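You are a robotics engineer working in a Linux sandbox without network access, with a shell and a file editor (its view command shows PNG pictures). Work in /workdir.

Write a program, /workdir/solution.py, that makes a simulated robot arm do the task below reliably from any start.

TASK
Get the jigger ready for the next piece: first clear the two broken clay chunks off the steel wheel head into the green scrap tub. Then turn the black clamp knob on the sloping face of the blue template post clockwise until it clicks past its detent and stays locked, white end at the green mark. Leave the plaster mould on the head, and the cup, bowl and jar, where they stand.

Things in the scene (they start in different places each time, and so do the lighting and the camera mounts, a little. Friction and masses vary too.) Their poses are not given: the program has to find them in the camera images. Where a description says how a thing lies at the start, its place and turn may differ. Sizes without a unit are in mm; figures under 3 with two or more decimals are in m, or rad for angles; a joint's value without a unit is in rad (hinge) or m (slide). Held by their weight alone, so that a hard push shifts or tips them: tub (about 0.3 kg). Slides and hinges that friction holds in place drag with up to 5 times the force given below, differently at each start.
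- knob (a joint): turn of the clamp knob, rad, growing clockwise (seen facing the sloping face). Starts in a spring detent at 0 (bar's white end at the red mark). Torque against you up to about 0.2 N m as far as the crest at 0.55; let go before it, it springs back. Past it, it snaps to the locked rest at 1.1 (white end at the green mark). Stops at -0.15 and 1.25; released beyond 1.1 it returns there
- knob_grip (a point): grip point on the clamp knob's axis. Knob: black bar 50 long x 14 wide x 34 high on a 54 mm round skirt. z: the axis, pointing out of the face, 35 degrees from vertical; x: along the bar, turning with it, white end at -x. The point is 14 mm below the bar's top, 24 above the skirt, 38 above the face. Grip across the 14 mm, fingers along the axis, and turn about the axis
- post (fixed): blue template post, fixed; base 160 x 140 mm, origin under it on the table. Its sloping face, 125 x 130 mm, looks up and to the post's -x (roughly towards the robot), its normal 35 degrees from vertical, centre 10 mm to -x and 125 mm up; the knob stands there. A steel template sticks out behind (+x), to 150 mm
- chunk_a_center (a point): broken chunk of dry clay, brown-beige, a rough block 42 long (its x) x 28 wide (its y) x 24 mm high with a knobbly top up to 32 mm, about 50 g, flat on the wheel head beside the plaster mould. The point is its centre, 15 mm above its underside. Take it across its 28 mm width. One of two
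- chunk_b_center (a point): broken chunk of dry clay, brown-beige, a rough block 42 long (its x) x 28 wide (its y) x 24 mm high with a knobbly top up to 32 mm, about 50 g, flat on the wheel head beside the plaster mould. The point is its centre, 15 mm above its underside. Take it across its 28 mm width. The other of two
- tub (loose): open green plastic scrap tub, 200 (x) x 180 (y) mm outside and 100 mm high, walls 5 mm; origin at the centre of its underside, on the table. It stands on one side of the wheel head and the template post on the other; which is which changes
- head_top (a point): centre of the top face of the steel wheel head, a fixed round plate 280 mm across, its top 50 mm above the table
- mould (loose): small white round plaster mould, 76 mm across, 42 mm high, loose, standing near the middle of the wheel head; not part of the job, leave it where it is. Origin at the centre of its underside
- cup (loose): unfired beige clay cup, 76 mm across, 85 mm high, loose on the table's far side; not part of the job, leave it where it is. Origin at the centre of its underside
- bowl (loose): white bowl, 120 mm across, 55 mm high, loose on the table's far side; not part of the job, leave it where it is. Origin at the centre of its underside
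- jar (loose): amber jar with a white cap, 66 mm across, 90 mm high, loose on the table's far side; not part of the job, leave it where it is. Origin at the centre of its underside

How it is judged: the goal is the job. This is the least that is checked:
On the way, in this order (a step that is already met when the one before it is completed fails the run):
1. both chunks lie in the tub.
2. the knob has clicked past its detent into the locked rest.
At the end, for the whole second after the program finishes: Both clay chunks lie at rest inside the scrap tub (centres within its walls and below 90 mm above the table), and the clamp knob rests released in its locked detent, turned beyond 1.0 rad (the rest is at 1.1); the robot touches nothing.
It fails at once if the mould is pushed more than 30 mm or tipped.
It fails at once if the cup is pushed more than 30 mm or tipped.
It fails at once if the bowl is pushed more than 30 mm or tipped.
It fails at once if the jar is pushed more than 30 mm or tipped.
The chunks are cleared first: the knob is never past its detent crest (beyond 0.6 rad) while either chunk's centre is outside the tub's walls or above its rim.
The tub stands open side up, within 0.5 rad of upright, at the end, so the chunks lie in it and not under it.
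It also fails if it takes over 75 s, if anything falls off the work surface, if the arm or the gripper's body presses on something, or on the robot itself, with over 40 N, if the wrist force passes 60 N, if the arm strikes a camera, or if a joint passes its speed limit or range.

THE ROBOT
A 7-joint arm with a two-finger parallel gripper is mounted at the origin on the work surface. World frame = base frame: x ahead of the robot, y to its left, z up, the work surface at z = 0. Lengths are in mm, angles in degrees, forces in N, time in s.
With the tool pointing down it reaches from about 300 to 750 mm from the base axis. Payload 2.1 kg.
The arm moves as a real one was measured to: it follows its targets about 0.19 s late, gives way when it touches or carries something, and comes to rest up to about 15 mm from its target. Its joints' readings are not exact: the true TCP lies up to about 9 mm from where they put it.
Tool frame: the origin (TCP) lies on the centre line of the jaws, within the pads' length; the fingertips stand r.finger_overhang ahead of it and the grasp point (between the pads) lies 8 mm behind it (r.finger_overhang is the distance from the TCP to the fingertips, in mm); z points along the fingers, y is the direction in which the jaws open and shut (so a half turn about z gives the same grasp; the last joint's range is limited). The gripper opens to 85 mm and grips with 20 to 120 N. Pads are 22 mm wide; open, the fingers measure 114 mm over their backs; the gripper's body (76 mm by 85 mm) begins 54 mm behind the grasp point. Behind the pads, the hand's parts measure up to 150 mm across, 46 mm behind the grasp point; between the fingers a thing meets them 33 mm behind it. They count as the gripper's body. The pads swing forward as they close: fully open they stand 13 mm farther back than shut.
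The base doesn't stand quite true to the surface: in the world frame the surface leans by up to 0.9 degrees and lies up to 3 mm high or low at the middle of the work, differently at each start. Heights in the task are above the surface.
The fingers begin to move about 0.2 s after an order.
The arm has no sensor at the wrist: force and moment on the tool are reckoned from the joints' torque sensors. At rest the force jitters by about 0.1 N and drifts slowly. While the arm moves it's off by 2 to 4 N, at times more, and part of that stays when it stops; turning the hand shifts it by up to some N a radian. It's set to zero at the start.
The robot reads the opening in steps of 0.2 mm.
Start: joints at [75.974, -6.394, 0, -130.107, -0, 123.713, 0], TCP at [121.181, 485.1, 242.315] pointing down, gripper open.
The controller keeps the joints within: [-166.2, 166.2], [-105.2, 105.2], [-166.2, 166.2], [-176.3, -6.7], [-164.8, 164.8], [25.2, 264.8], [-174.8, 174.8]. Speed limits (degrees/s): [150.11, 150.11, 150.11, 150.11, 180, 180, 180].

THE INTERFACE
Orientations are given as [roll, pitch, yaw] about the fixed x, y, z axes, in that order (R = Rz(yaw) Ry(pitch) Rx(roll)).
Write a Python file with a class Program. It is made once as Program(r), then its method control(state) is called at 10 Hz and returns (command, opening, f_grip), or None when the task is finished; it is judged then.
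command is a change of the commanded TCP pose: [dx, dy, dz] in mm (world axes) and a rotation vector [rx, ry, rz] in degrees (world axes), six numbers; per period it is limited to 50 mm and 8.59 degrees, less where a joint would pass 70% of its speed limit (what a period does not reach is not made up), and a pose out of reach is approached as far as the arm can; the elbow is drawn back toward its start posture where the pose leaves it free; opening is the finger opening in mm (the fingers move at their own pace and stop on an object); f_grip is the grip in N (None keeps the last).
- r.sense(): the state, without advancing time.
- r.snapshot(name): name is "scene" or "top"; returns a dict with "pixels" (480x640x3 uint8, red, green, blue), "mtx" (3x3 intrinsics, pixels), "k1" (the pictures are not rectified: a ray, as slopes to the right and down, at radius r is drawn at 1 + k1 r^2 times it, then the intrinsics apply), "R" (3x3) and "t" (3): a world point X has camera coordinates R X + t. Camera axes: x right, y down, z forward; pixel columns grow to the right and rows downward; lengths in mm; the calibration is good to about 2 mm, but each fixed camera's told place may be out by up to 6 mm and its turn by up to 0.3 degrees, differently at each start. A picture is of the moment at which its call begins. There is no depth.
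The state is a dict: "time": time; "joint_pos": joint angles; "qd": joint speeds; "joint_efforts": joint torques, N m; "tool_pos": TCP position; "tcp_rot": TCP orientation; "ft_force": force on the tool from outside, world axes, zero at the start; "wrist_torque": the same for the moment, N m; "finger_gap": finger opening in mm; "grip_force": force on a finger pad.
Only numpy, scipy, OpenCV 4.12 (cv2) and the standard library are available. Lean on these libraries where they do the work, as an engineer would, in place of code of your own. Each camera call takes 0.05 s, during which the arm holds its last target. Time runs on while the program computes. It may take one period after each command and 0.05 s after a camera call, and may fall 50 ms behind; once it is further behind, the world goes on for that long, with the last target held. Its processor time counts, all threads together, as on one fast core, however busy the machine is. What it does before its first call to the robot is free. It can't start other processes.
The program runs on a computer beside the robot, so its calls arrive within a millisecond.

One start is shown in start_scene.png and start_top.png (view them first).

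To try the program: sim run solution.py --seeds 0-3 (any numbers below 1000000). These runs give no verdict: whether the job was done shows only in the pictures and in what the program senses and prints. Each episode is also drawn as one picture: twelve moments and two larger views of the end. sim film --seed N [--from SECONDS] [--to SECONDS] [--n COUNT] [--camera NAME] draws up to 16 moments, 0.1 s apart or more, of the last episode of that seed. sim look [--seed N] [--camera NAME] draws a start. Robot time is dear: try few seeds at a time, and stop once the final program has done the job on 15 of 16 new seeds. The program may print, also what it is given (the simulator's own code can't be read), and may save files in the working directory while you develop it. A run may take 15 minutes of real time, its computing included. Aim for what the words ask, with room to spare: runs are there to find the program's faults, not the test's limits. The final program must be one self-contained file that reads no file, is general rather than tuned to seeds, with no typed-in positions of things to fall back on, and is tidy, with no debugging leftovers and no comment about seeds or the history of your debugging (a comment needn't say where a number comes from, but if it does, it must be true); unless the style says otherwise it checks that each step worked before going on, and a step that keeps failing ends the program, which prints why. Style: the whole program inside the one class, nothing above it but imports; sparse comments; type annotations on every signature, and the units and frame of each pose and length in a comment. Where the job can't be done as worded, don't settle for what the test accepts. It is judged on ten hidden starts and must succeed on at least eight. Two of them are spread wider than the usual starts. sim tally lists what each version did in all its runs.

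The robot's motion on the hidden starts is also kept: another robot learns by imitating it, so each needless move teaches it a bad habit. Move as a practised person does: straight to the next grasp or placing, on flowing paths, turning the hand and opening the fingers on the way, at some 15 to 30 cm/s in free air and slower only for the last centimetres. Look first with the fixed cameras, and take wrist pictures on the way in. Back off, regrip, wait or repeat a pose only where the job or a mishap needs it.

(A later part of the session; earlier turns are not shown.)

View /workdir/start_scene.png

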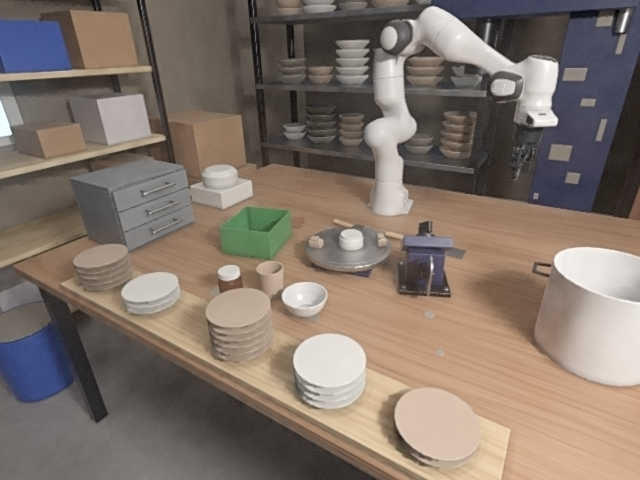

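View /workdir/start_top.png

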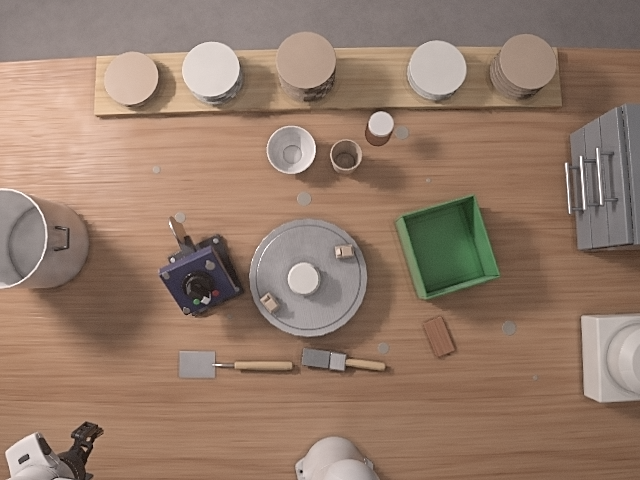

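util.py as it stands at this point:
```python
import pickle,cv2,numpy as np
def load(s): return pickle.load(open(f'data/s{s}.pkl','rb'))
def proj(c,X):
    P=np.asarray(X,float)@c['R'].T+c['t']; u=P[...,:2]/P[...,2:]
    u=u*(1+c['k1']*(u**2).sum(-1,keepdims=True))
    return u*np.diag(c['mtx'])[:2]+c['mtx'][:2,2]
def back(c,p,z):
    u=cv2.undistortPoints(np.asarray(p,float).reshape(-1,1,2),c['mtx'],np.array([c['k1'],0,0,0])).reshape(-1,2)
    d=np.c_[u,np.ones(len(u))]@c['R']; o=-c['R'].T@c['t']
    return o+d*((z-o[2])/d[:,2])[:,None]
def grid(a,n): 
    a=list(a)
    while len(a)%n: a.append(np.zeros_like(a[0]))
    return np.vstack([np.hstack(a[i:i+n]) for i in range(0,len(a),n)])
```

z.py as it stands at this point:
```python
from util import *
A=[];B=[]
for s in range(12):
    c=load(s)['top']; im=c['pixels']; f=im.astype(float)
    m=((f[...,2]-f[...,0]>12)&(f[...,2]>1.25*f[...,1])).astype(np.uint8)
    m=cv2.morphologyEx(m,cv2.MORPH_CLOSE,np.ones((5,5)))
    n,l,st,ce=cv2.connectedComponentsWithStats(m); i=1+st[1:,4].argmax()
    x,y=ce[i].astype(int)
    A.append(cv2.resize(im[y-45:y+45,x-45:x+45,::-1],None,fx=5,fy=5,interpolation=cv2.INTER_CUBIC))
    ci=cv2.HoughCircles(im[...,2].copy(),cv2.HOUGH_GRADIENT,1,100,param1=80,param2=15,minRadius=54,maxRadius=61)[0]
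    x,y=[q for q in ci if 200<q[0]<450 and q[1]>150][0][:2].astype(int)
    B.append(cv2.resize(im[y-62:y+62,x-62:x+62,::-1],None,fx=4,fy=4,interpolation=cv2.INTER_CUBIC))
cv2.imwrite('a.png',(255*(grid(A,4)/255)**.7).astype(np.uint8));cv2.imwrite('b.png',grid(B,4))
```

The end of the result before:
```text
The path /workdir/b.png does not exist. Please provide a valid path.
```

```bash
cd /workdir; sed -i 's/    m=cv2.morphologyEx/    m[:110]=0;m[400:]=0;m[:,:80]=0;m[:,560:]=0\n    m=cv2.morphologyEx/' z.py; python3 z.py
```

View /workdir/a.png

View /workdir/b.png

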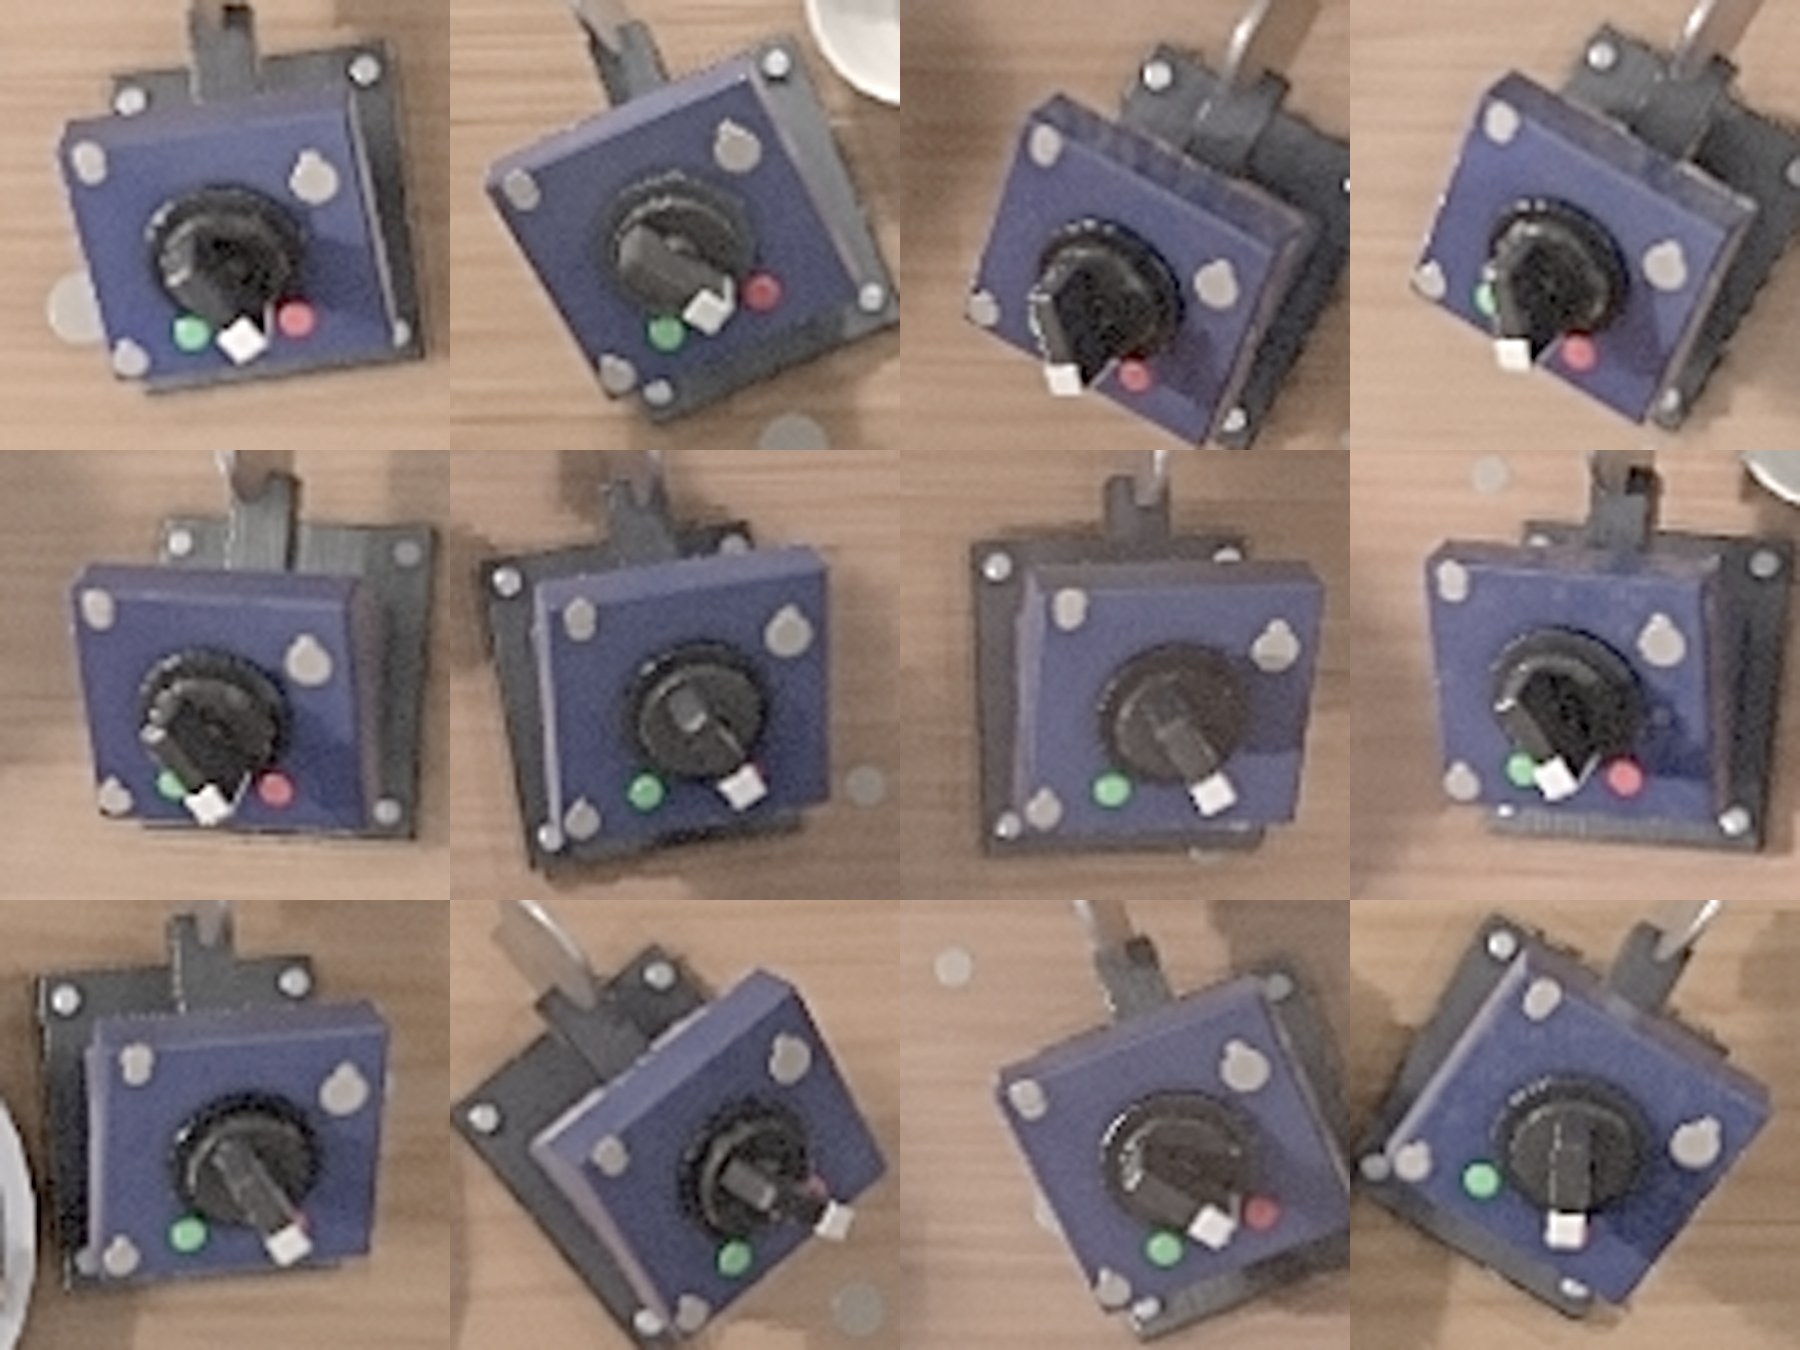

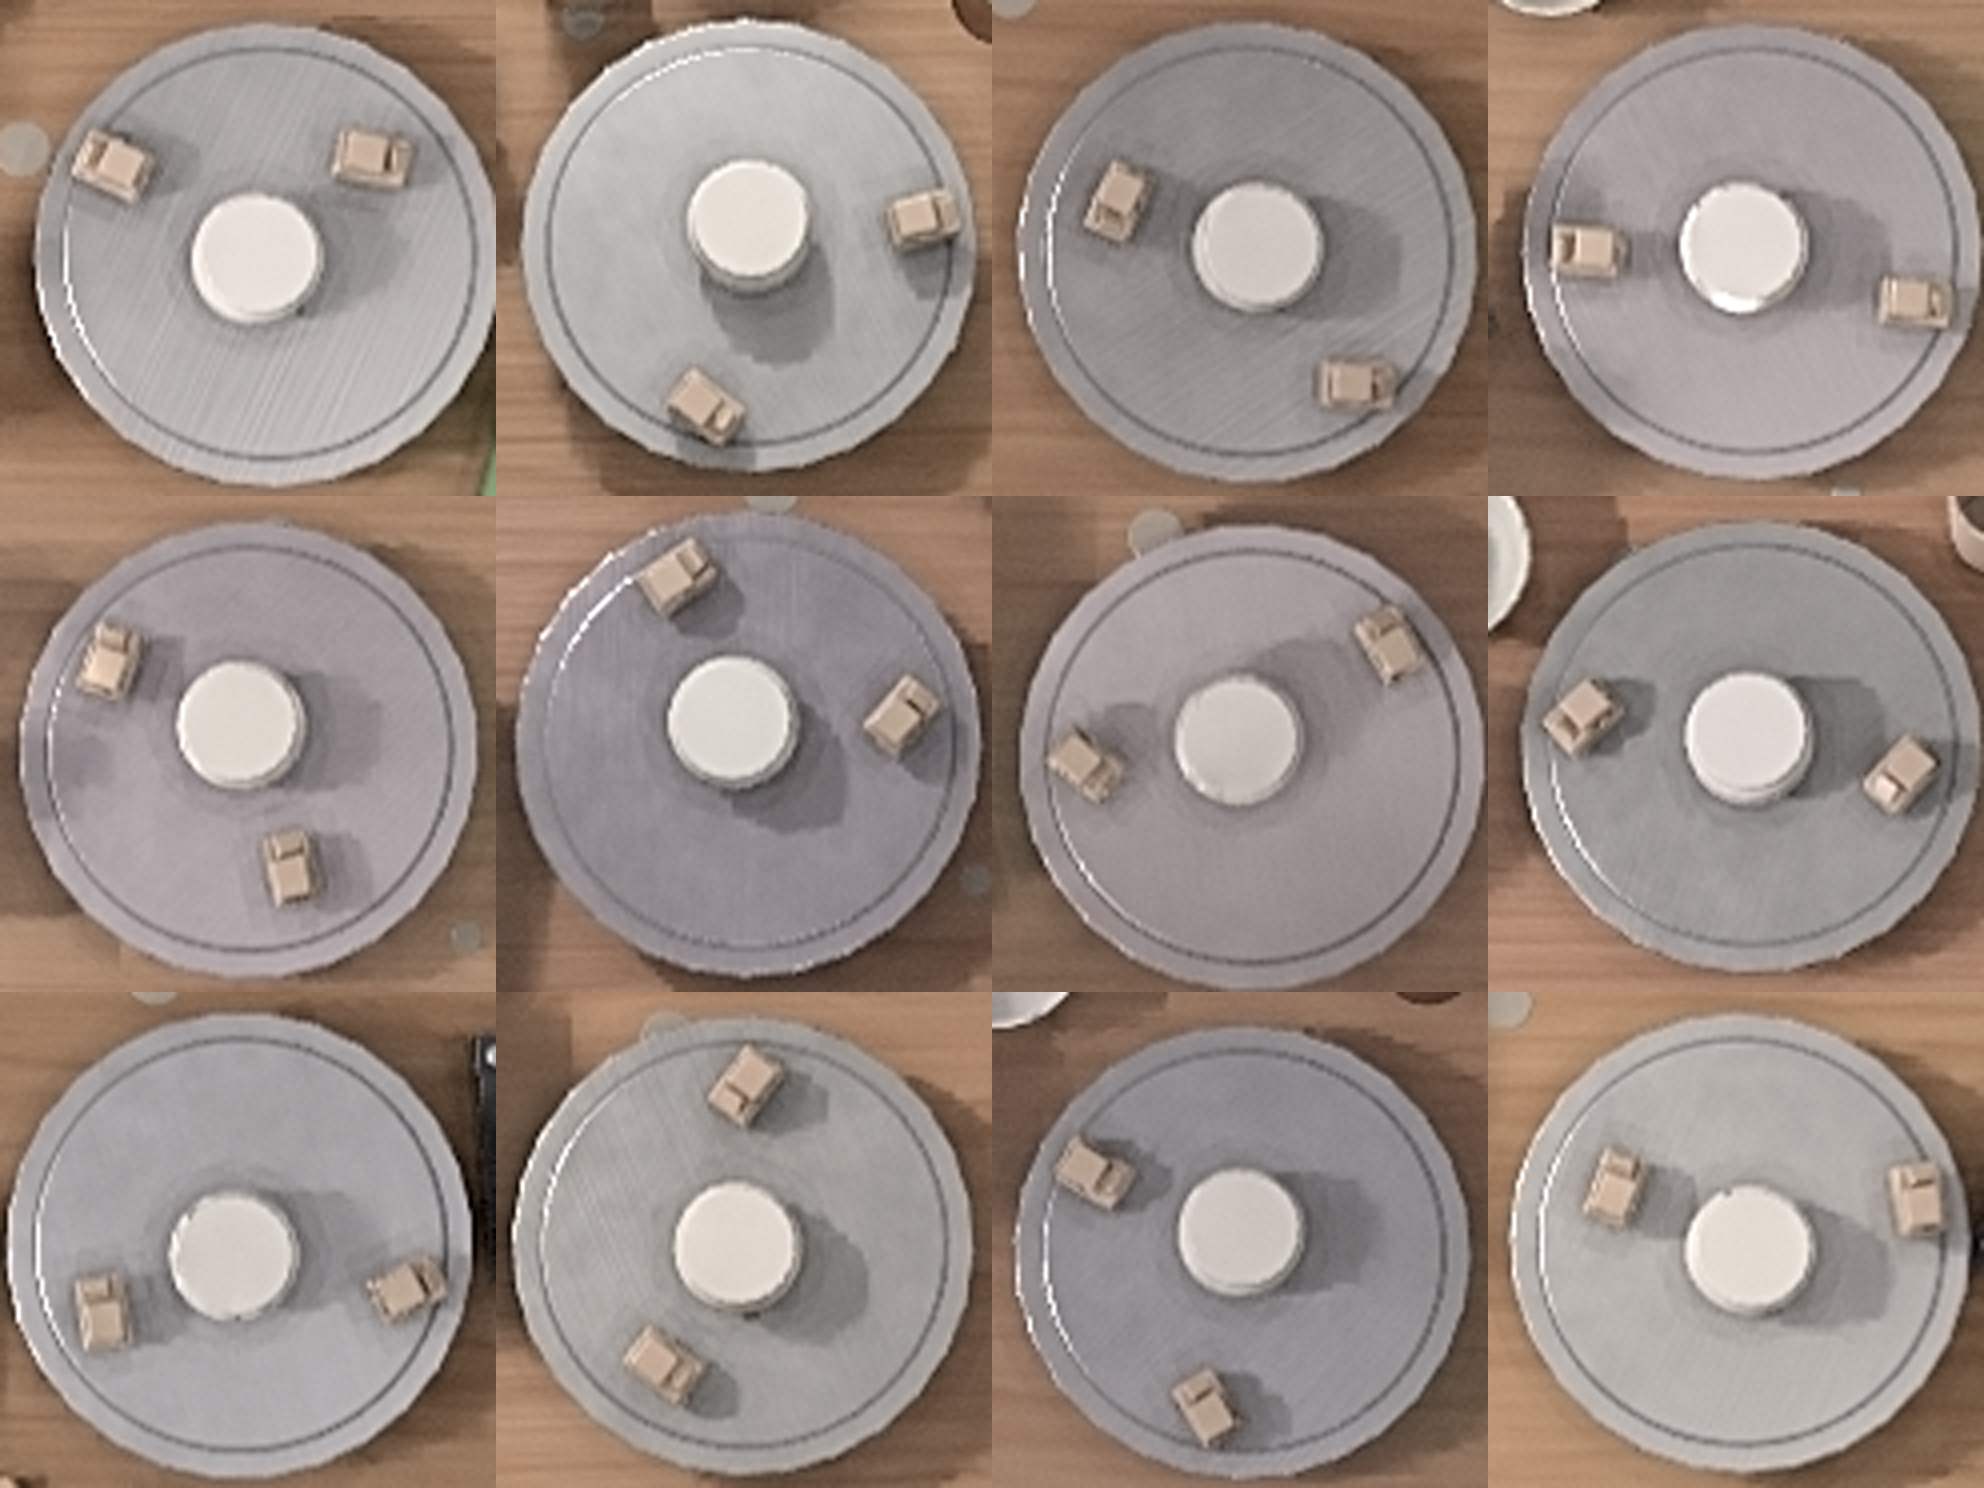

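```bash
cd /workdir; cat > per.py <<'E'
import cv2
import numpy as np
from scipy.optimize import least_squares
from scipy.spatial.transform import Rotation

class P:
    HEAD_Z, HEAD_R = 50.0, 140.0
    def project(self, cam, pts):
        p = np.asarray(pts, float) @ cam["R"].T + cam["t"]
        u = p[..., :2] / p[..., 2:]
        u = u * (1 + cam["k1"] * (u * u).sum(-1, keepdims=True))
        return u * np.diag(cam["mtx"])[:2] + cam["mtx"][:2, 2]
    def unproject(self, cam, px, z):
        u = cv2.undistortPoints(np.asarray(px, float).reshape(-1, 1, 2), cam["mtx"], np.array([cam["k1"], 0, 0, 0])).reshape(-1, 2)
        rays = np.c_[u, np.ones(len(u))] @ cam["R"]
        eye = -cam["R"].T @ cam["t"]
        return eye + rays * ((z - eye[2]) / rays[:, 2:])
    def plan_view(self, cam, centre, half, step):
        ticks = np.arange(-half, half + step / 2, step)
        x, y = np.meshgrid(ticks, ticks, indexing="ij")
        pts = np.dstack([x, y, 0 * x]) + centre
        px = self.project(cam, pts).astype(np.float32)
        return cv2.remap(cam["pixels"], px, None, cv2.INTER_LINEAR).astype(np.float32) + 1, pts
    def blobs(self, mask, least):
        n, labels, stats, _ = cv2.connectedComponentsWithStats(mask.astype(np.uint8))
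        order = 1 + np.argsort(-stats[1:, 4])
        return [labels == i for i in order if stats[i, 4] >= least]
    def morph(self, mask, op, size):
        return cv2.morphologyEx(mask.astype(np.uint8), op, cv2.getStructuringElement(cv2.MORPH_ELLIPSE, (size, size))) > 0
    def reach_mask(self, cam):
        a = np.linspace(-1.4, 1.4, 40)
        arc = np.c_[np.cos(a), np.sin(a), 0 * a]
        ring = np.r_[900 * arc, 220 * arc[::-1]] + [0, 0, 100]
        return cv2.fillPoly(np.zeros((480,640), np.uint8), [self.project(cam, ring).astype(np.int32)], 1) > 0
    def find_head(self, cam):
        img, pts = self.plan_view(cam, np.array([500, 0, self.HEAD_Z]), 450, 5)
        grey = ((np.ptp(img, axis=2) < 0.17 * img.max(2)) & (img.max(2) > 70)).astype(np.float32)
        rad = 5 * np.hypot(*np.mgrid[-32:33, -32:33])
        disc = (rad < self.HEAD_R).astype(np.float32)
        score = cv2.matchTemplate(grey, disc, cv2.TM_CCOEFF_NORMED)
        _, best, _, (j, i) = cv2.minMaxLoc(score)
        return pts[i + 32, j + 32], best
    def find_mould(self, cam, head):
        img, pts = self.plan_view(cam, head + [0, 0, 42], 90, 1)
        rad = np.hypot(*np.mgrid[-42:43, -42:43])
        k = (rad<35)*(rad>28)/((rad<35)*(rad>28)).sum()-((rad>37)&(rad<42))/((rad>37)&(rad<42)).sum()
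        score = cv2.matchTemplate(img.mean(2), k.astype(np.float32), cv2.TM_CCORR)
        _, best, _, (j, i) = cv2.minMaxLoc(score)
        return pts[i + 42, j + 42], best
    def find_chunks(self, cam, head):
        img, pts = self.plan_view(cam, head + [0, 0, 22], 145, 1)
        rim = self.unproject(cam, self.project(cam, head), self.HEAD_Z+22)[0]
        on_head = np.linalg.norm(pts - rim, axis=2) < self.HEAD_R - 7
        warm = (img[..., 0] - img[..., 2]) / (img[..., 0] + img[..., 2])
        mask = on_head & (warm > np.median(warm[on_head]) + 0.07)
        mask = self.morph(self.morph(mask, cv2.MORPH_CLOSE, 3), cv2.MORPH_OPEN, 9)
        out = []
        for blob in self.blobs(mask, 500):
            xy = pts[blob][:, :2]
            c = xy.mean(0)
            z = (xy - c) @ [1, 1j]
            rough = np.angle((z**2).sum()) / 2
            (_, _), (w, h), a = cv2.minAreaRect(xy.astype(np.float32))
            if w<h: w,h,a=h,w,a+90
            out.append((c, rough, np.radians(a), w, h, len(xy)))
        return out, img, mask
    def find_tub(self, cam):
        r, g, b = cv2.split(cam["pixels"].astype(np.float32))
        blob = self.blobs((g > 1.2 * r) & (g > 1.2 * b) & (g > 25) & self.reach_mask(cam), 1500)[0]
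        hull = cv2.convexHull(cv2.findNonZero(blob.astype(np.uint8)))
        xy = self.unproject(cam, hull, 100)[:, :2]
        (x, y), (w, h), a = cv2.minAreaRect(xy.astype(np.float32))
        box = self.corners([-100, -90, 0], [100, 90, 100])
        fit = least_squares(lambda p: self.outline_error(cam, self.placed(box, p), hull), [x, y, np.radians(a + 90 * (w < h))], x_scale=[1, 1, .01], loss="soft_l1")
        return fit.x, np.abs(fit.fun).mean()
    def corners(self, lo, hi):
        return np.stack(np.meshgrid(*zip(lo, hi)), -1).reshape(-1, 3).astype(float)
    def placed(self, pts, p):
        return Rotation.from_euler("z", p[2]).apply(pts) + [p[0], p[1], 0]
    def outline_error(self, cam, pts, hull):
        a = np.linspace(0, 2 * np.pi, 48, endpoint=False)
        d = np.array([np.cos(a), np.sin(a)])
        return (self.project(cam, pts) @ d).max(0) - (hull.reshape(-1, 2) @ d).max(0) - 0.5
    def on_face(self, pts):
        return Rotation.from_euler("y", -35, degrees=True).apply(pts) + [-10, 0, 125]
    def find_post(self, cam):
        img = cv2.GaussianBlur(cam["pixels"].astype(np.float32), (0, 0), 0.7)
        r, g, b = cv2.split(img)
        blue = (b > 1.2 * g) & (b > 1.1*r) & (b>g+8) & self.reach_mask(cam)
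        blob = self.blobs(self.morph(self.morph(blue, cv2.MORPH_OPEN, 3),cv2.MORPH_CLOSE,7), 500)[0]
        hull = cv2.convexHull(cv2.findNonZero(blob.astype(np.uint8)))
        c = self.unproject(cam, np.argwhere(blob).mean(0)[::-1], 125)[0]
        slab = self.on_face(self.corners([-62.5, -65, -16], [62.5, 65, 0]))
        fits = [least_squares(lambda p: self.outline_error(cam, self.placed(slab, p), hull), [c[0], c[1], a], x_scale=[1, 1, .01], loss="soft_l1") for a in (-.6,0,.6)]
        f=min(fits,key=lambda f:f.cost)
        return f.x,[round(f.cost,1) for f in fits],blob
E
cat > t1.py <<'E'
from util import *
from per import *
p=P();A=[];B=[]
np.set_printoptions(precision=2,suppress=True,linewidth=200)
for s in range(24):
    c=load(s)['top']
    h,hs=p.find_head(c); m,ms=p.find_mould(c,h); ch,img,mask=p.find_chunks(c,h); t,te=p.find_tub(c); po,pe,blob=p.find_post(c)
    print(s,h[:2],round(hs,2),m[:2]-h[:2],round(ms),'tub',t,round(te,2),'post',po,pe, 'rel',round(np.degrees(po[2]-np.arctan2(po[1],po[0]))), round(np.linalg.norm(po[:2]-h[:2])))
    for k in ch: print('     ',np.array([np.linalg.norm(k[0]-h[:2]),np.linalg.norm(k[0]-m[:2]),np.degrees(k[1])%180,np.degrees(k[2])%180,*k[3:]]))
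    u,v=np.meshgrid(np.arange(80,-80,-.5),np.arange(80,-80,-.5),indexing='ij')
    X=p.placed(p.on_face(np.c_[u.ravel(),v.ravel(),0*u.ravel()]),po)
    px=p.project(c,X).reshape(320,320,2).astype(np.float32)
    a=cv2.remap(c['pixels'][...,::-1].copy(),px,None,cv2.INTER_CUBIC); bm=cv2.remap(blob.astype(np.uint8),px,None,cv2.INTER_NEAREST)
    a=(255*(a/255)**.7).astype(np.uint8)
    cv2.drawContours(a,cv2.findContours(bm,cv2.RETR_LIST,1)[0],-1,(0,255,255),1)
    cv2.rectangle(a,(30,35),(290,285),(0,255,0),1);cv2.circle(a,(160,160),66,(0,255,0));A.append(a)
cv2.imwrite('a.png',grid(A,6))
def fk(q):
    T=np.eye(4)
    for (a,d,al),t in zip([(0,333,0),(0,0,-90),(0,316,90),(82.5,0,90),(-82.5,384,-90),(0,0,90),(88,107,90)],np.radians(q)):
        ca,sa=np.cos(np.radians(al)),np.sin(np.radians(al));c,s=np.cos(t),np.sin(t)
        T=T@np.array([[c,-s,0,a],[s*ca,c*ca,-sa,-d*sa],[s*sa,c*sa,ca,d*ca],[0,0,0,1]])
    return T
print(fk([75.974, -6.394, 0, -130.107, -0, 123.713, 0]))
E
python3 t1.py
```

View /workdir/a.png

```text
0 [585. -85.] 0.94 [-6. 11.] 78 tub [ 480.2  -326.47    1.24] 3.29 post [524.83 218.33   0.08] [np.float64(96.8), np.float64(96.8), np.float64(96.8)] rel -18 309
      [ 105.37   99.41   67.37   63.43   39.8    29.52 1004.  ]
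      [ 81.87  94.13  86.42  90.    40.    28.   969.  ]
1 [615.  30.] 0.93 [11. -1.] 65 tub [ 403.51 -258.15    0.01] 2.94 post [584.08 346.29   0.28] [np.float64(160.4), np.float64(144.4), np.float64(142.0)] rel -14 318
      [ 105.56  116.48   43.57   45.     45.25   29.7  1130.  ]
      [ 106.49  105.08  101.34   96.01   42.03   29.57 1028.  ]
2 [495. -85.] 0.94 [0. 0.] 82 tub [ 575.97 -405.3     1.36] 2.68 post [456.06 334.24  -0.54] [np.float64(100.7), np.float64(100.7), np.float64(272.6)] rel -67 421
      [ 82.36  82.36 154.34 155.22  40.72  27.45 920.  ]
      [103.17 103.17  91.84  86.99  41.42  26.54 910.  ]
3 [555.  -5.] 0.92 [-1.  8.] 87 tub [ 612.15 -276.41    0.01] 2.03 post [466.69 260.63  -0.6 ] [np.float64(114.7), np.float64(114.7), np.float64(225.7)] rel -64 280
      [ 99.01  90.98  83.95  90.    36.    24.   758.  ]
      [102.58 109.98  95.97  93.37  37.35  22.37 744.  ]
4 [515.  75.] 0.95 [12.  3.] 77 tub [ 526.85 -212.94    3.14] 2.79 post [484.71 341.29  -0.07] [np.float64(90.5), np.float64(90.0), np.float64(90.0)] rel -39 268
      [  94.96   86.54  155.03  161.57   41.11   31.31 1073.  ]
      [ 77.96  90.21  14.41  15.95  40.66  26.37 941.  ]
5 [490.  75.] 0.93 [12.  9.] 90 tub [466.09 367.22   2.98] 2.88 post [ 604.27 -197.53    0.17] [np.float64(78.4), np.float64(78.4), np.float64(78.4)] rel 28 296
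      [ 105.37   90.94  122.83  126.87   40.8    29.8  1039.  ]
      [ 92.05 100.17 138.9  140.71  42.08  26.24 926.  ]
6 [515.   0.] 0.92 [5. 8.] 64 tub [494.72 275.3    0.21] 2.79 post [ 629.89 -267.93    0.22] [np.float64(218.6), np.float64(218.6), np.float64(225.6)] rel 36 292
      [107.14 110.81  36.43  55.01  37.93  30.23 889.  ]
      [ 95.69  88.36  47.74  48.01  39.69  24.97 795.  ]
7 [655.  45.] 0.91 [-5.  0.] 83 tub [ 509.51 -352.92    3.01] 2.64 post [609.86 345.53  -0.15] [np.float64(111.1), np.float64(111.1), np.float64(111.1)] rel -38 304
      [  96.73   97.22  140.95  135.     39.6    31.11 1036.  ]
      [ 98.76  97.86 160.58 146.31  38.55  27.74 789.  ]
8 [485.   5.] 0.93 [-6.  4.] 71 tub [401.02 350.39   3.01] 2.96 post [ 537.38 -217.99    0.11] [np.float64(70.8), np.float64(70.8), np.float64(70.8)] rel 28 229
      [ 104.15  106.92  114.28  113.96   43.76   28.84 1092.  ]
      [  87.88   81.62   10.72   10.01   41.77   27.86 1026.  ]
9 [525.  20.] 0.93 [-4.  5.] 78 tub [618.31 305.4    0.11] 3.35 post [ 529.94 -272.31    0.67] [np.float64(199.7), np.float64(78.8), np.float64(78.8)] rel 65 292
      [  92.58   96.94  144.51  146.31   44.1    29.12 1070.  ]
      [  87.63   81.55   49.13   56.31   40.77   28.57 1001.  ]
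10 [585. -30.] 0.94 [8. 4.] 78 tub [ 508.93 -306.65    3.03] 3.09 post [631.81 279.58  -1.1 ] [np.float64(127.2), np.float64(153.3), np.float64(154.0)] rel -87 313
      [  98.9   106.16   31.75   30.26   44.56   29.73 1127.  ]
      [ 100.81   93.89   61.99   65.56   45.02   29.3  1125.  ]
11 [490. -80.] 0.92 [-7. -3.] 77 tub [611.13 279.03   0.01] 3.46 post [ 497.74 -315.4    -0.46] [np.float64(112.1), np.float64(113.1), np.float64(172.3)] rel 6 236
      [111.59 110.3   10.13   0.    39.    27.   939.  ]
      [ 78.22  83.88 156.41 158.2   39.37  26.37 927.  ]
12 [605.  30.] 0.93 [-4.  3.] 66 tub [ 574.13 -279.29    0.  ] 2.81 post [543.55 397.6    0.05] [np.float64(184.6), np.float64(158.8), np.float64(157.1)] rel -33 373
      [ 89.33  86.84 109.38 108.43  40.79  25.93 918.  ]
      [ 95.79  96.59 143.59 146.98  40.16  26.03 913.  ]
13 [465.  55.] 0.91 [9. 2.] 63 tub [591.49 384.8    0.25] 3.7 post [ 516.13 -331.22   -0.08] [np.float64(100.1), np.float64(100.1), np.float64(100.1)] rel 28 390
      [ 95.43  92.34 109.74 108.43  39.53  27.51 944.  ]
      [103.33  96.03  27.25  28.61  39.03  25.3  840.  ]
14 [485. 105.] 0.95 [6. 1.] 69 tub [464.51 381.08   2.89] 3.2 post [ 481.35 -397.8     0.21] [np.float64(202.2), np.float64(75.9), np.float64(75.9)] rel 52 503
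      [  98.01  103.08  175.4     0.     42.     29.   1047.  ]
      [ 107.24  104.31   67.     63.43   41.14   29.52 1040.  ]
15 [585.  85.] 0.92 [  5. -10.] 42 tub [561.21 425.17   3.05] 4.65 post [ 554.1  -351.43    0.31] [np.float64(133.1), np.float64(133.1), np.float64(133.1)] rel 50 438
      [ 94.71 105.88  56.24  61.7   37.66  24.25 764.  ]
      [106.52  95.38  53.78  56.31  38.55  23.85 763.  ]
16 [575. -95.] 0.93 [7. 8.] 83 tub [ 455.09 -404.36    1.71] 3.32 post [462.83 347.36  -0.08] [np.float64(67.2), np.float64(67.2), np.float64(67.2)] rel -42 456
      [ 105.    115.53   15.4    16.7    42.24   28.83 1052.  ]
      [ 91.97  81.46 141.74 148.39  39.96  26.79 891.  ]
17 [ 485. -115.] 0.95 [12.  3.] 85 tub [447.36 241.07   0.04] 2.28 post [ 537.93 -349.82    0.03] [np.float64(88.4), np.float64(88.5), np.float64(88.5)] rel 34 241
      [ 80.73  90.87 122.1  118.3   40.03  27.29 925.  ]
      [ 95.38  89.83  19.13  19.44  40.55  26.63 924.  ]
18 [600. -65.] 0.93 [8. 4.] 86 tub [604.15 362.82   0.15] 2.82 post [ 611.16 -302.24   -0.23] [np.float64(89.3), np.float64(89.1), np.float64(194.1)] rel 13 238
      [  98.16  101.99   84.51   77.74   43.8    31.06 1139.  ]
      [ 98.51  92.02  70.06  72.65  39.67  27.98 985.  ]
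19 [560. -65.] 0.93 [4. 3.] 84 tub [415.89 342.44   3.16] 4.17 post [ 541.64 -392.87   -0.03] [np.float64(80.7), np.float64(80.7), np.float64(80.7)] rel 34 328
      [103.    98.06  60.29  63.43  40.25  28.17 931.  ]
      [ 94.02  94.    22.26  21.25  39.71  25.53 819.  ]
20 [560. -80.] 0.93 [-14.   1.] 72 tub [469.06 260.32   3.02] 2.07 post [ 522.01 -330.14    0.23] [np.float64(96.3), np.float64(96.3), np.float64(96.3)] rel 46 253
      [  94.73  105.93   19.88   23.2    41.62   27.57 1031.  ]
      [ 83.22  95.85 140.27 116.57  38.46  30.41 954.  ]
21 [470. -20.] 0.93 [ 2. 14.] 75 tub [537.18 268.12   0.11] 3.6 post [ 612.91 -342.58   -0.1 ] [np.float64(105.4), np.float64(102.8), np.float64(102.8)] rel 24 353
      [  93.82   92.98  132.07  135.     43.13   28.28 1009.  ]
      [ 89.1  100.07  98.25 102.53  39.7   27.98 886.  ]
22 [570. 115.] 0.92 [-8.  7.] 77 tub [522.34 393.44   3.06] 3.35 post [ 588.89 -265.12    0.02] [np.float64(104.5), np.float64(104.5), np.float64(104.5)] rel 25 381
      [ 106.02  110.4    11.66    0.     44.     30.   1093.  ]
      [ 102.54  101.16   64.67   63.43   43.38   27.28 1035.  ]
23 [570. -50.] 0.93 [-8.  2.] 77 tub [ 568.63 -400.89    1.43] 2.7 post [513.17 291.04  -0.52] [np.float64(133.3), np.float64(133.6), np.float64(266.8)] rel -60 346
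      [  95.81   96.5   115.66  116.57   41.14   30.41 1112.  ]
      [  98.22  105.17   19.65   21.8    44.01   27.85 1076.  ]
[[  0.24   0.97   0.   121.18]
 [  0.97  -0.24   0.   485.1 ]
 [  0.     0.    -1.   404.72]
 [  0.     0.     0.     1.  ]]
```

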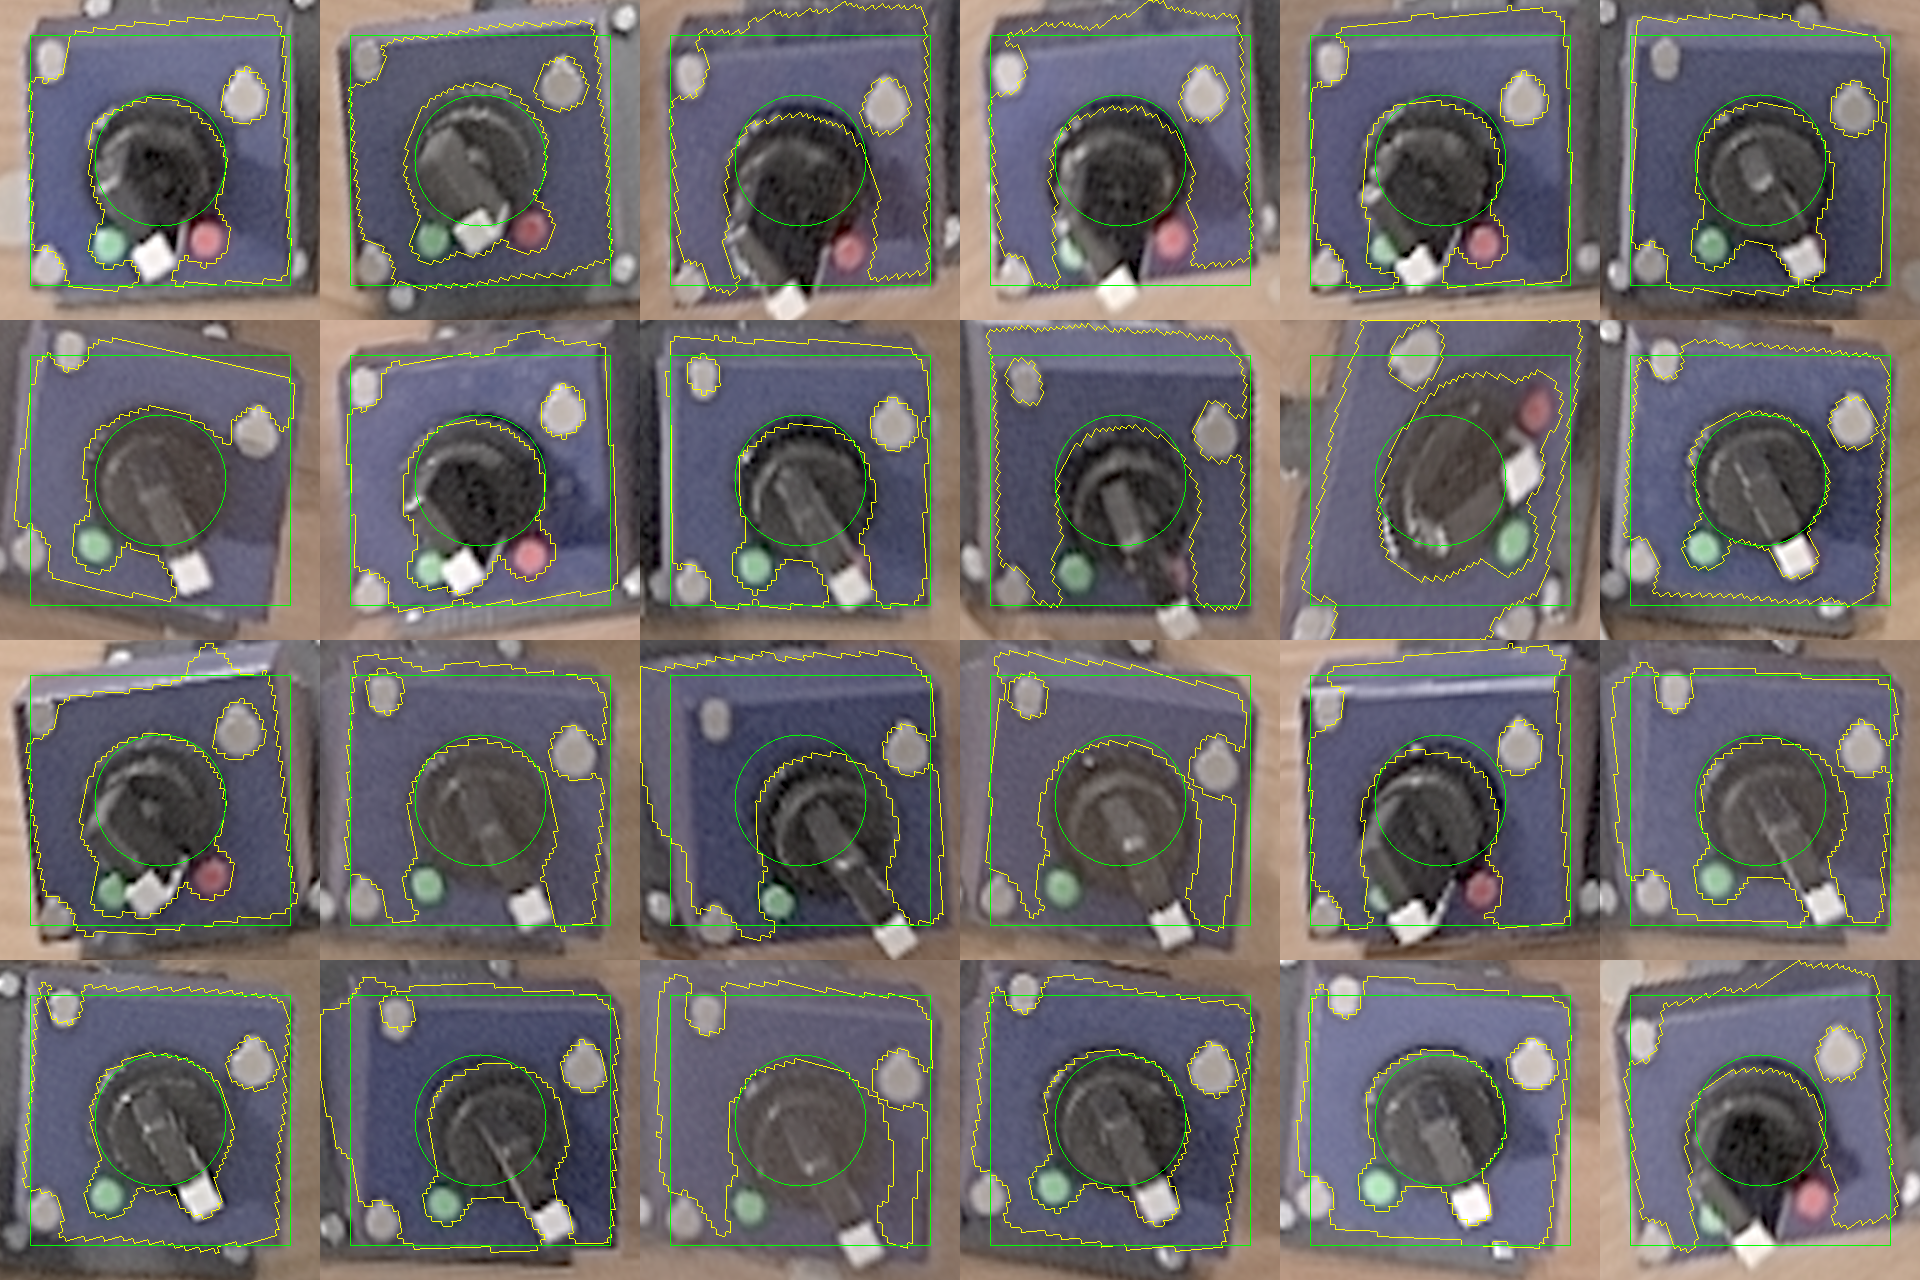

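```bash
cd /workdir; cat >> per.py <<'E'
    def sample(self, cam, img, pts, poses):
        c, s = np.cos(poses[:, 2:]), np.sin(poses[:, 2:])
        x, y, z = pts.T
        world = np.dstack([poses[:, :1] + c * x - s * y, poses[:, 1:2] + s * x + c * y, z + 0 * c])
        return cv2.remap(img, self.project(cam, world).astype(np.float32), None, cv2.INTER_LINEAR)
    def post_score(self, cam, maps, poses, M=(47,18.5,52.5,33,0.55)):
        log, white, green, red = maps
        t = np.linspace(-0.85, 0.85, 10)[:, None]
        score = 0
        for mid, along in (([62.5,0,0],[0,65,0]),([-62.5,0,0],[0,65,0]),([0,65,0],[62.5,0,0]),([0,-65,0],[62.5,0,0])):
            edge, out = mid + t * along, 2.5 * np.sign(mid)
            d = self.sample(cam, log, self.on_face(edge + out), poses) - self.sample(cam, log, self.on_face(edge - out), poses)
            score = score + np.linalg.norm(d.mean(1), axis=1)
        c, s = np.cos(M[4]), np.sin(M[4])
        for img, pt in ((white, [-M[1]*c, -M[1]*s, M[2]]), (green, [-M[0]*c, M[0]*s, 1]), (red, [-M[0]*c, -M[0]*s, 1])):
            score = score + self.sample(cam, img, self.on_face([pt]), poses)[:, 0]
        return score
    def post_maps(self, cam):
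        log = np.log(cv2.GaussianBlur(cam["pixels"].astype(np.float32), (0, 0), 0.6) + 20)
        r, g, b = cv2.split(log)
        spot = lambda a: cv2.GaussianBlur(a, (0, 0), 2) - cv2.GaussianBlur(a, (0, 0), 3.5)
        return log, 6*spot(np.exp(b)/120), 12*spot(g-(r+b)/2), 8*spot(r-g)
    def find_post2(self, cam):
        from scipy.optimize import minimize
        img = cv2.GaussianBlur(cam["pixels"].astype(np.float32), (0, 0), 0.7)
        r, g, b = cv2.split(img)
        blue = (b > 1.15 * g) & (b > 1.05*r) & (b>g+8) & self.reach_mask(cam)
        blob = self.blobs(self.morph(self.morph(blue, cv2.MORPH_OPEN, 3),cv2.MORPH_CLOSE,7), 500)[0]
        c = self.unproject(cam, np.argwhere(blob).mean(0)[::-1], 125)[0]
        maps=self.post_maps(cam)
        span=np.arange(-36,37,3.)
        poses=np.stack(np.meshgrid(c[0]+span,c[1]+span,np.radians(np.arange(-75,76,3))),-1).reshape(-1,3)
        p=poses[self.post_score(cam,maps,poses).argmax()]
        f=minimize(lambda p:-self.post_score(cam,maps,p[None])[0],p,method="Nelder-Mead",options=dict(initial_simplex=p+np.r_[np.zeros((1,3)),np.diag([2,2,.03])],xatol=.02,fatol=1e-3))
        return f.x,-f.fun,f.x[:2]-c[:2]
E
cat > t2.py <<'E'
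from util import *
from per import *
import time
p=P();A=[];B=[]
np.set_printoptions(precision=2,suppress=True,linewidth=200)
for s in range(24):
    c=load(s)['top'];t=time.process_time()
    po,sc,d=p.find_post2(c);print(s,po,round(sc,2),d,time.process_time()-t)
    u,v=np.meshgrid(np.arange(80,-80,-.5),np.arange(80,-80,-.5),indexing='ij')
    for L,z in((A,0),(B,52)):
        X=p.placed(p.on_face(np.c_[u.ravel(),v.ravel(),z+0*u.ravel()]),po)
        px=p.project(c,X).reshape(320,320,2).astype(np.float32)
        a=cv2.remap(c['pixels'][...,::-1].copy(),px,None,cv2.INTER_CUBIC)
        a=(255*(a/255)**.7).astype(np.uint8)
        if z==0: cv2.rectangle(a,(30,35),(290,285),(0,255,0),1);cv2.circle(a,(160,160),66,(0,255,0))
        else: cv2.polylines(a,[cv2.boxPoints(((160,160),(28,100),-31.5)).round().astype(int)],True,(0,255,0))
        L.append(a)
cv2.imwrite('a.png',grid(A,6))
cv2.imwrite('b.png',cv2.resize(np.hstack([np.mean(A,0),np.mean(B,0)]),None,fx=2,fy=2))
E
python3 t2.py
```

View /workdir/a.png

View /workdir/b.png

```text
0 [525.48 220.14   0.09] 6.89 [-0.95  2.39] 0.4152558049999999
1 [585.48 349.75   0.37] 6.68 [0.46 5.11] 0.5604893710000001
2 [452.26 335.37  -0.48] 5.23 [-8.98  5.7 ] 0.5532751839999999
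3 [467.12 261.6   -0.53] 5.78 [-6.22  4.86] 0.5327855719999999
4 [483.71 342.21  -0.06] 5.87 [-4.1   4.53] 0.5440787509999998
5 [ 601.6  -199.29    0.13] 5.26 [-4.55 -4.64] 0.5356711270000001
6 [ 631.65 -266.38    0.03] 4.84 [ 3.11 -4.33] 0.521365995
7 [610.34 350.44  -0.04] 6.0 [1.99 8.55] 0.528147744
8 [ 536.99 -219.05    0.12] 5.29 [-3.42 -4.41] 0.5478053689999998
9 [ 527.91 -275.14    0.67] 5.35 [-8.37 -9.94] 0.5507861429999998
10 [635.01 288.34   0.36] 5.88 [1.53 2.73] 0.5176904049999997
11 [ 502.81 -314.2    -0.53] 5.58 [ 5.25 -0.68] 0.5283986940000007
12 [539.23 398.44   0.16] 6.69 [-4.95  2.86] 0.5220794029999993
13 [ 514.07 -329.79   -0.14] 4.75 [-5.88 -4.56] 0.5184596040000002
14 [ 477.5  -405.48    0.28] 4.99 [ -9.32 -16.14] 0.5331769820000005
15 [ 549.05 -350.34    0.2 ] 4.64 [-12.01  -6.  ] 0.5274420919999994
16 [459.94 350.25  -0.07] 6.33 [-7.17  4.28] 0.5267640880000002
17 [ 537.08 -352.51   -0.03] 4.57 [ -1.45 -11.22] 0.5783770289999985
18 [ 612.3  -303.11   -0.3 ] 5.02 [ 2.03 -3.96] 0.5804793359999998
19 [ 540.08 -397.48   -0.03] 5.1 [ -4.01 -11.51] 0.5704440399999999
20 [ 518.9  -331.75    0.17] 4.1 [ -9.68 -12.11] 0.574600964
21 [ 616.1  -341.16   -0.27] 4.7 [ 3.65 -4.58] 0.5505754110000005
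22 [ 591.98 -263.3    -0.1 ] 5.13 [ 3.49 -1.89] 0.5589245700000003
23 [513.84 294.98  -0.4 ] 5.63 [-4.7   7.57] 0.5941142189999997
[ WARN:0@9.293] global loadsave.cpp:1063 imwrite_ Unsupported depth image for selected encoder is fallbacked to CV_8U.
```

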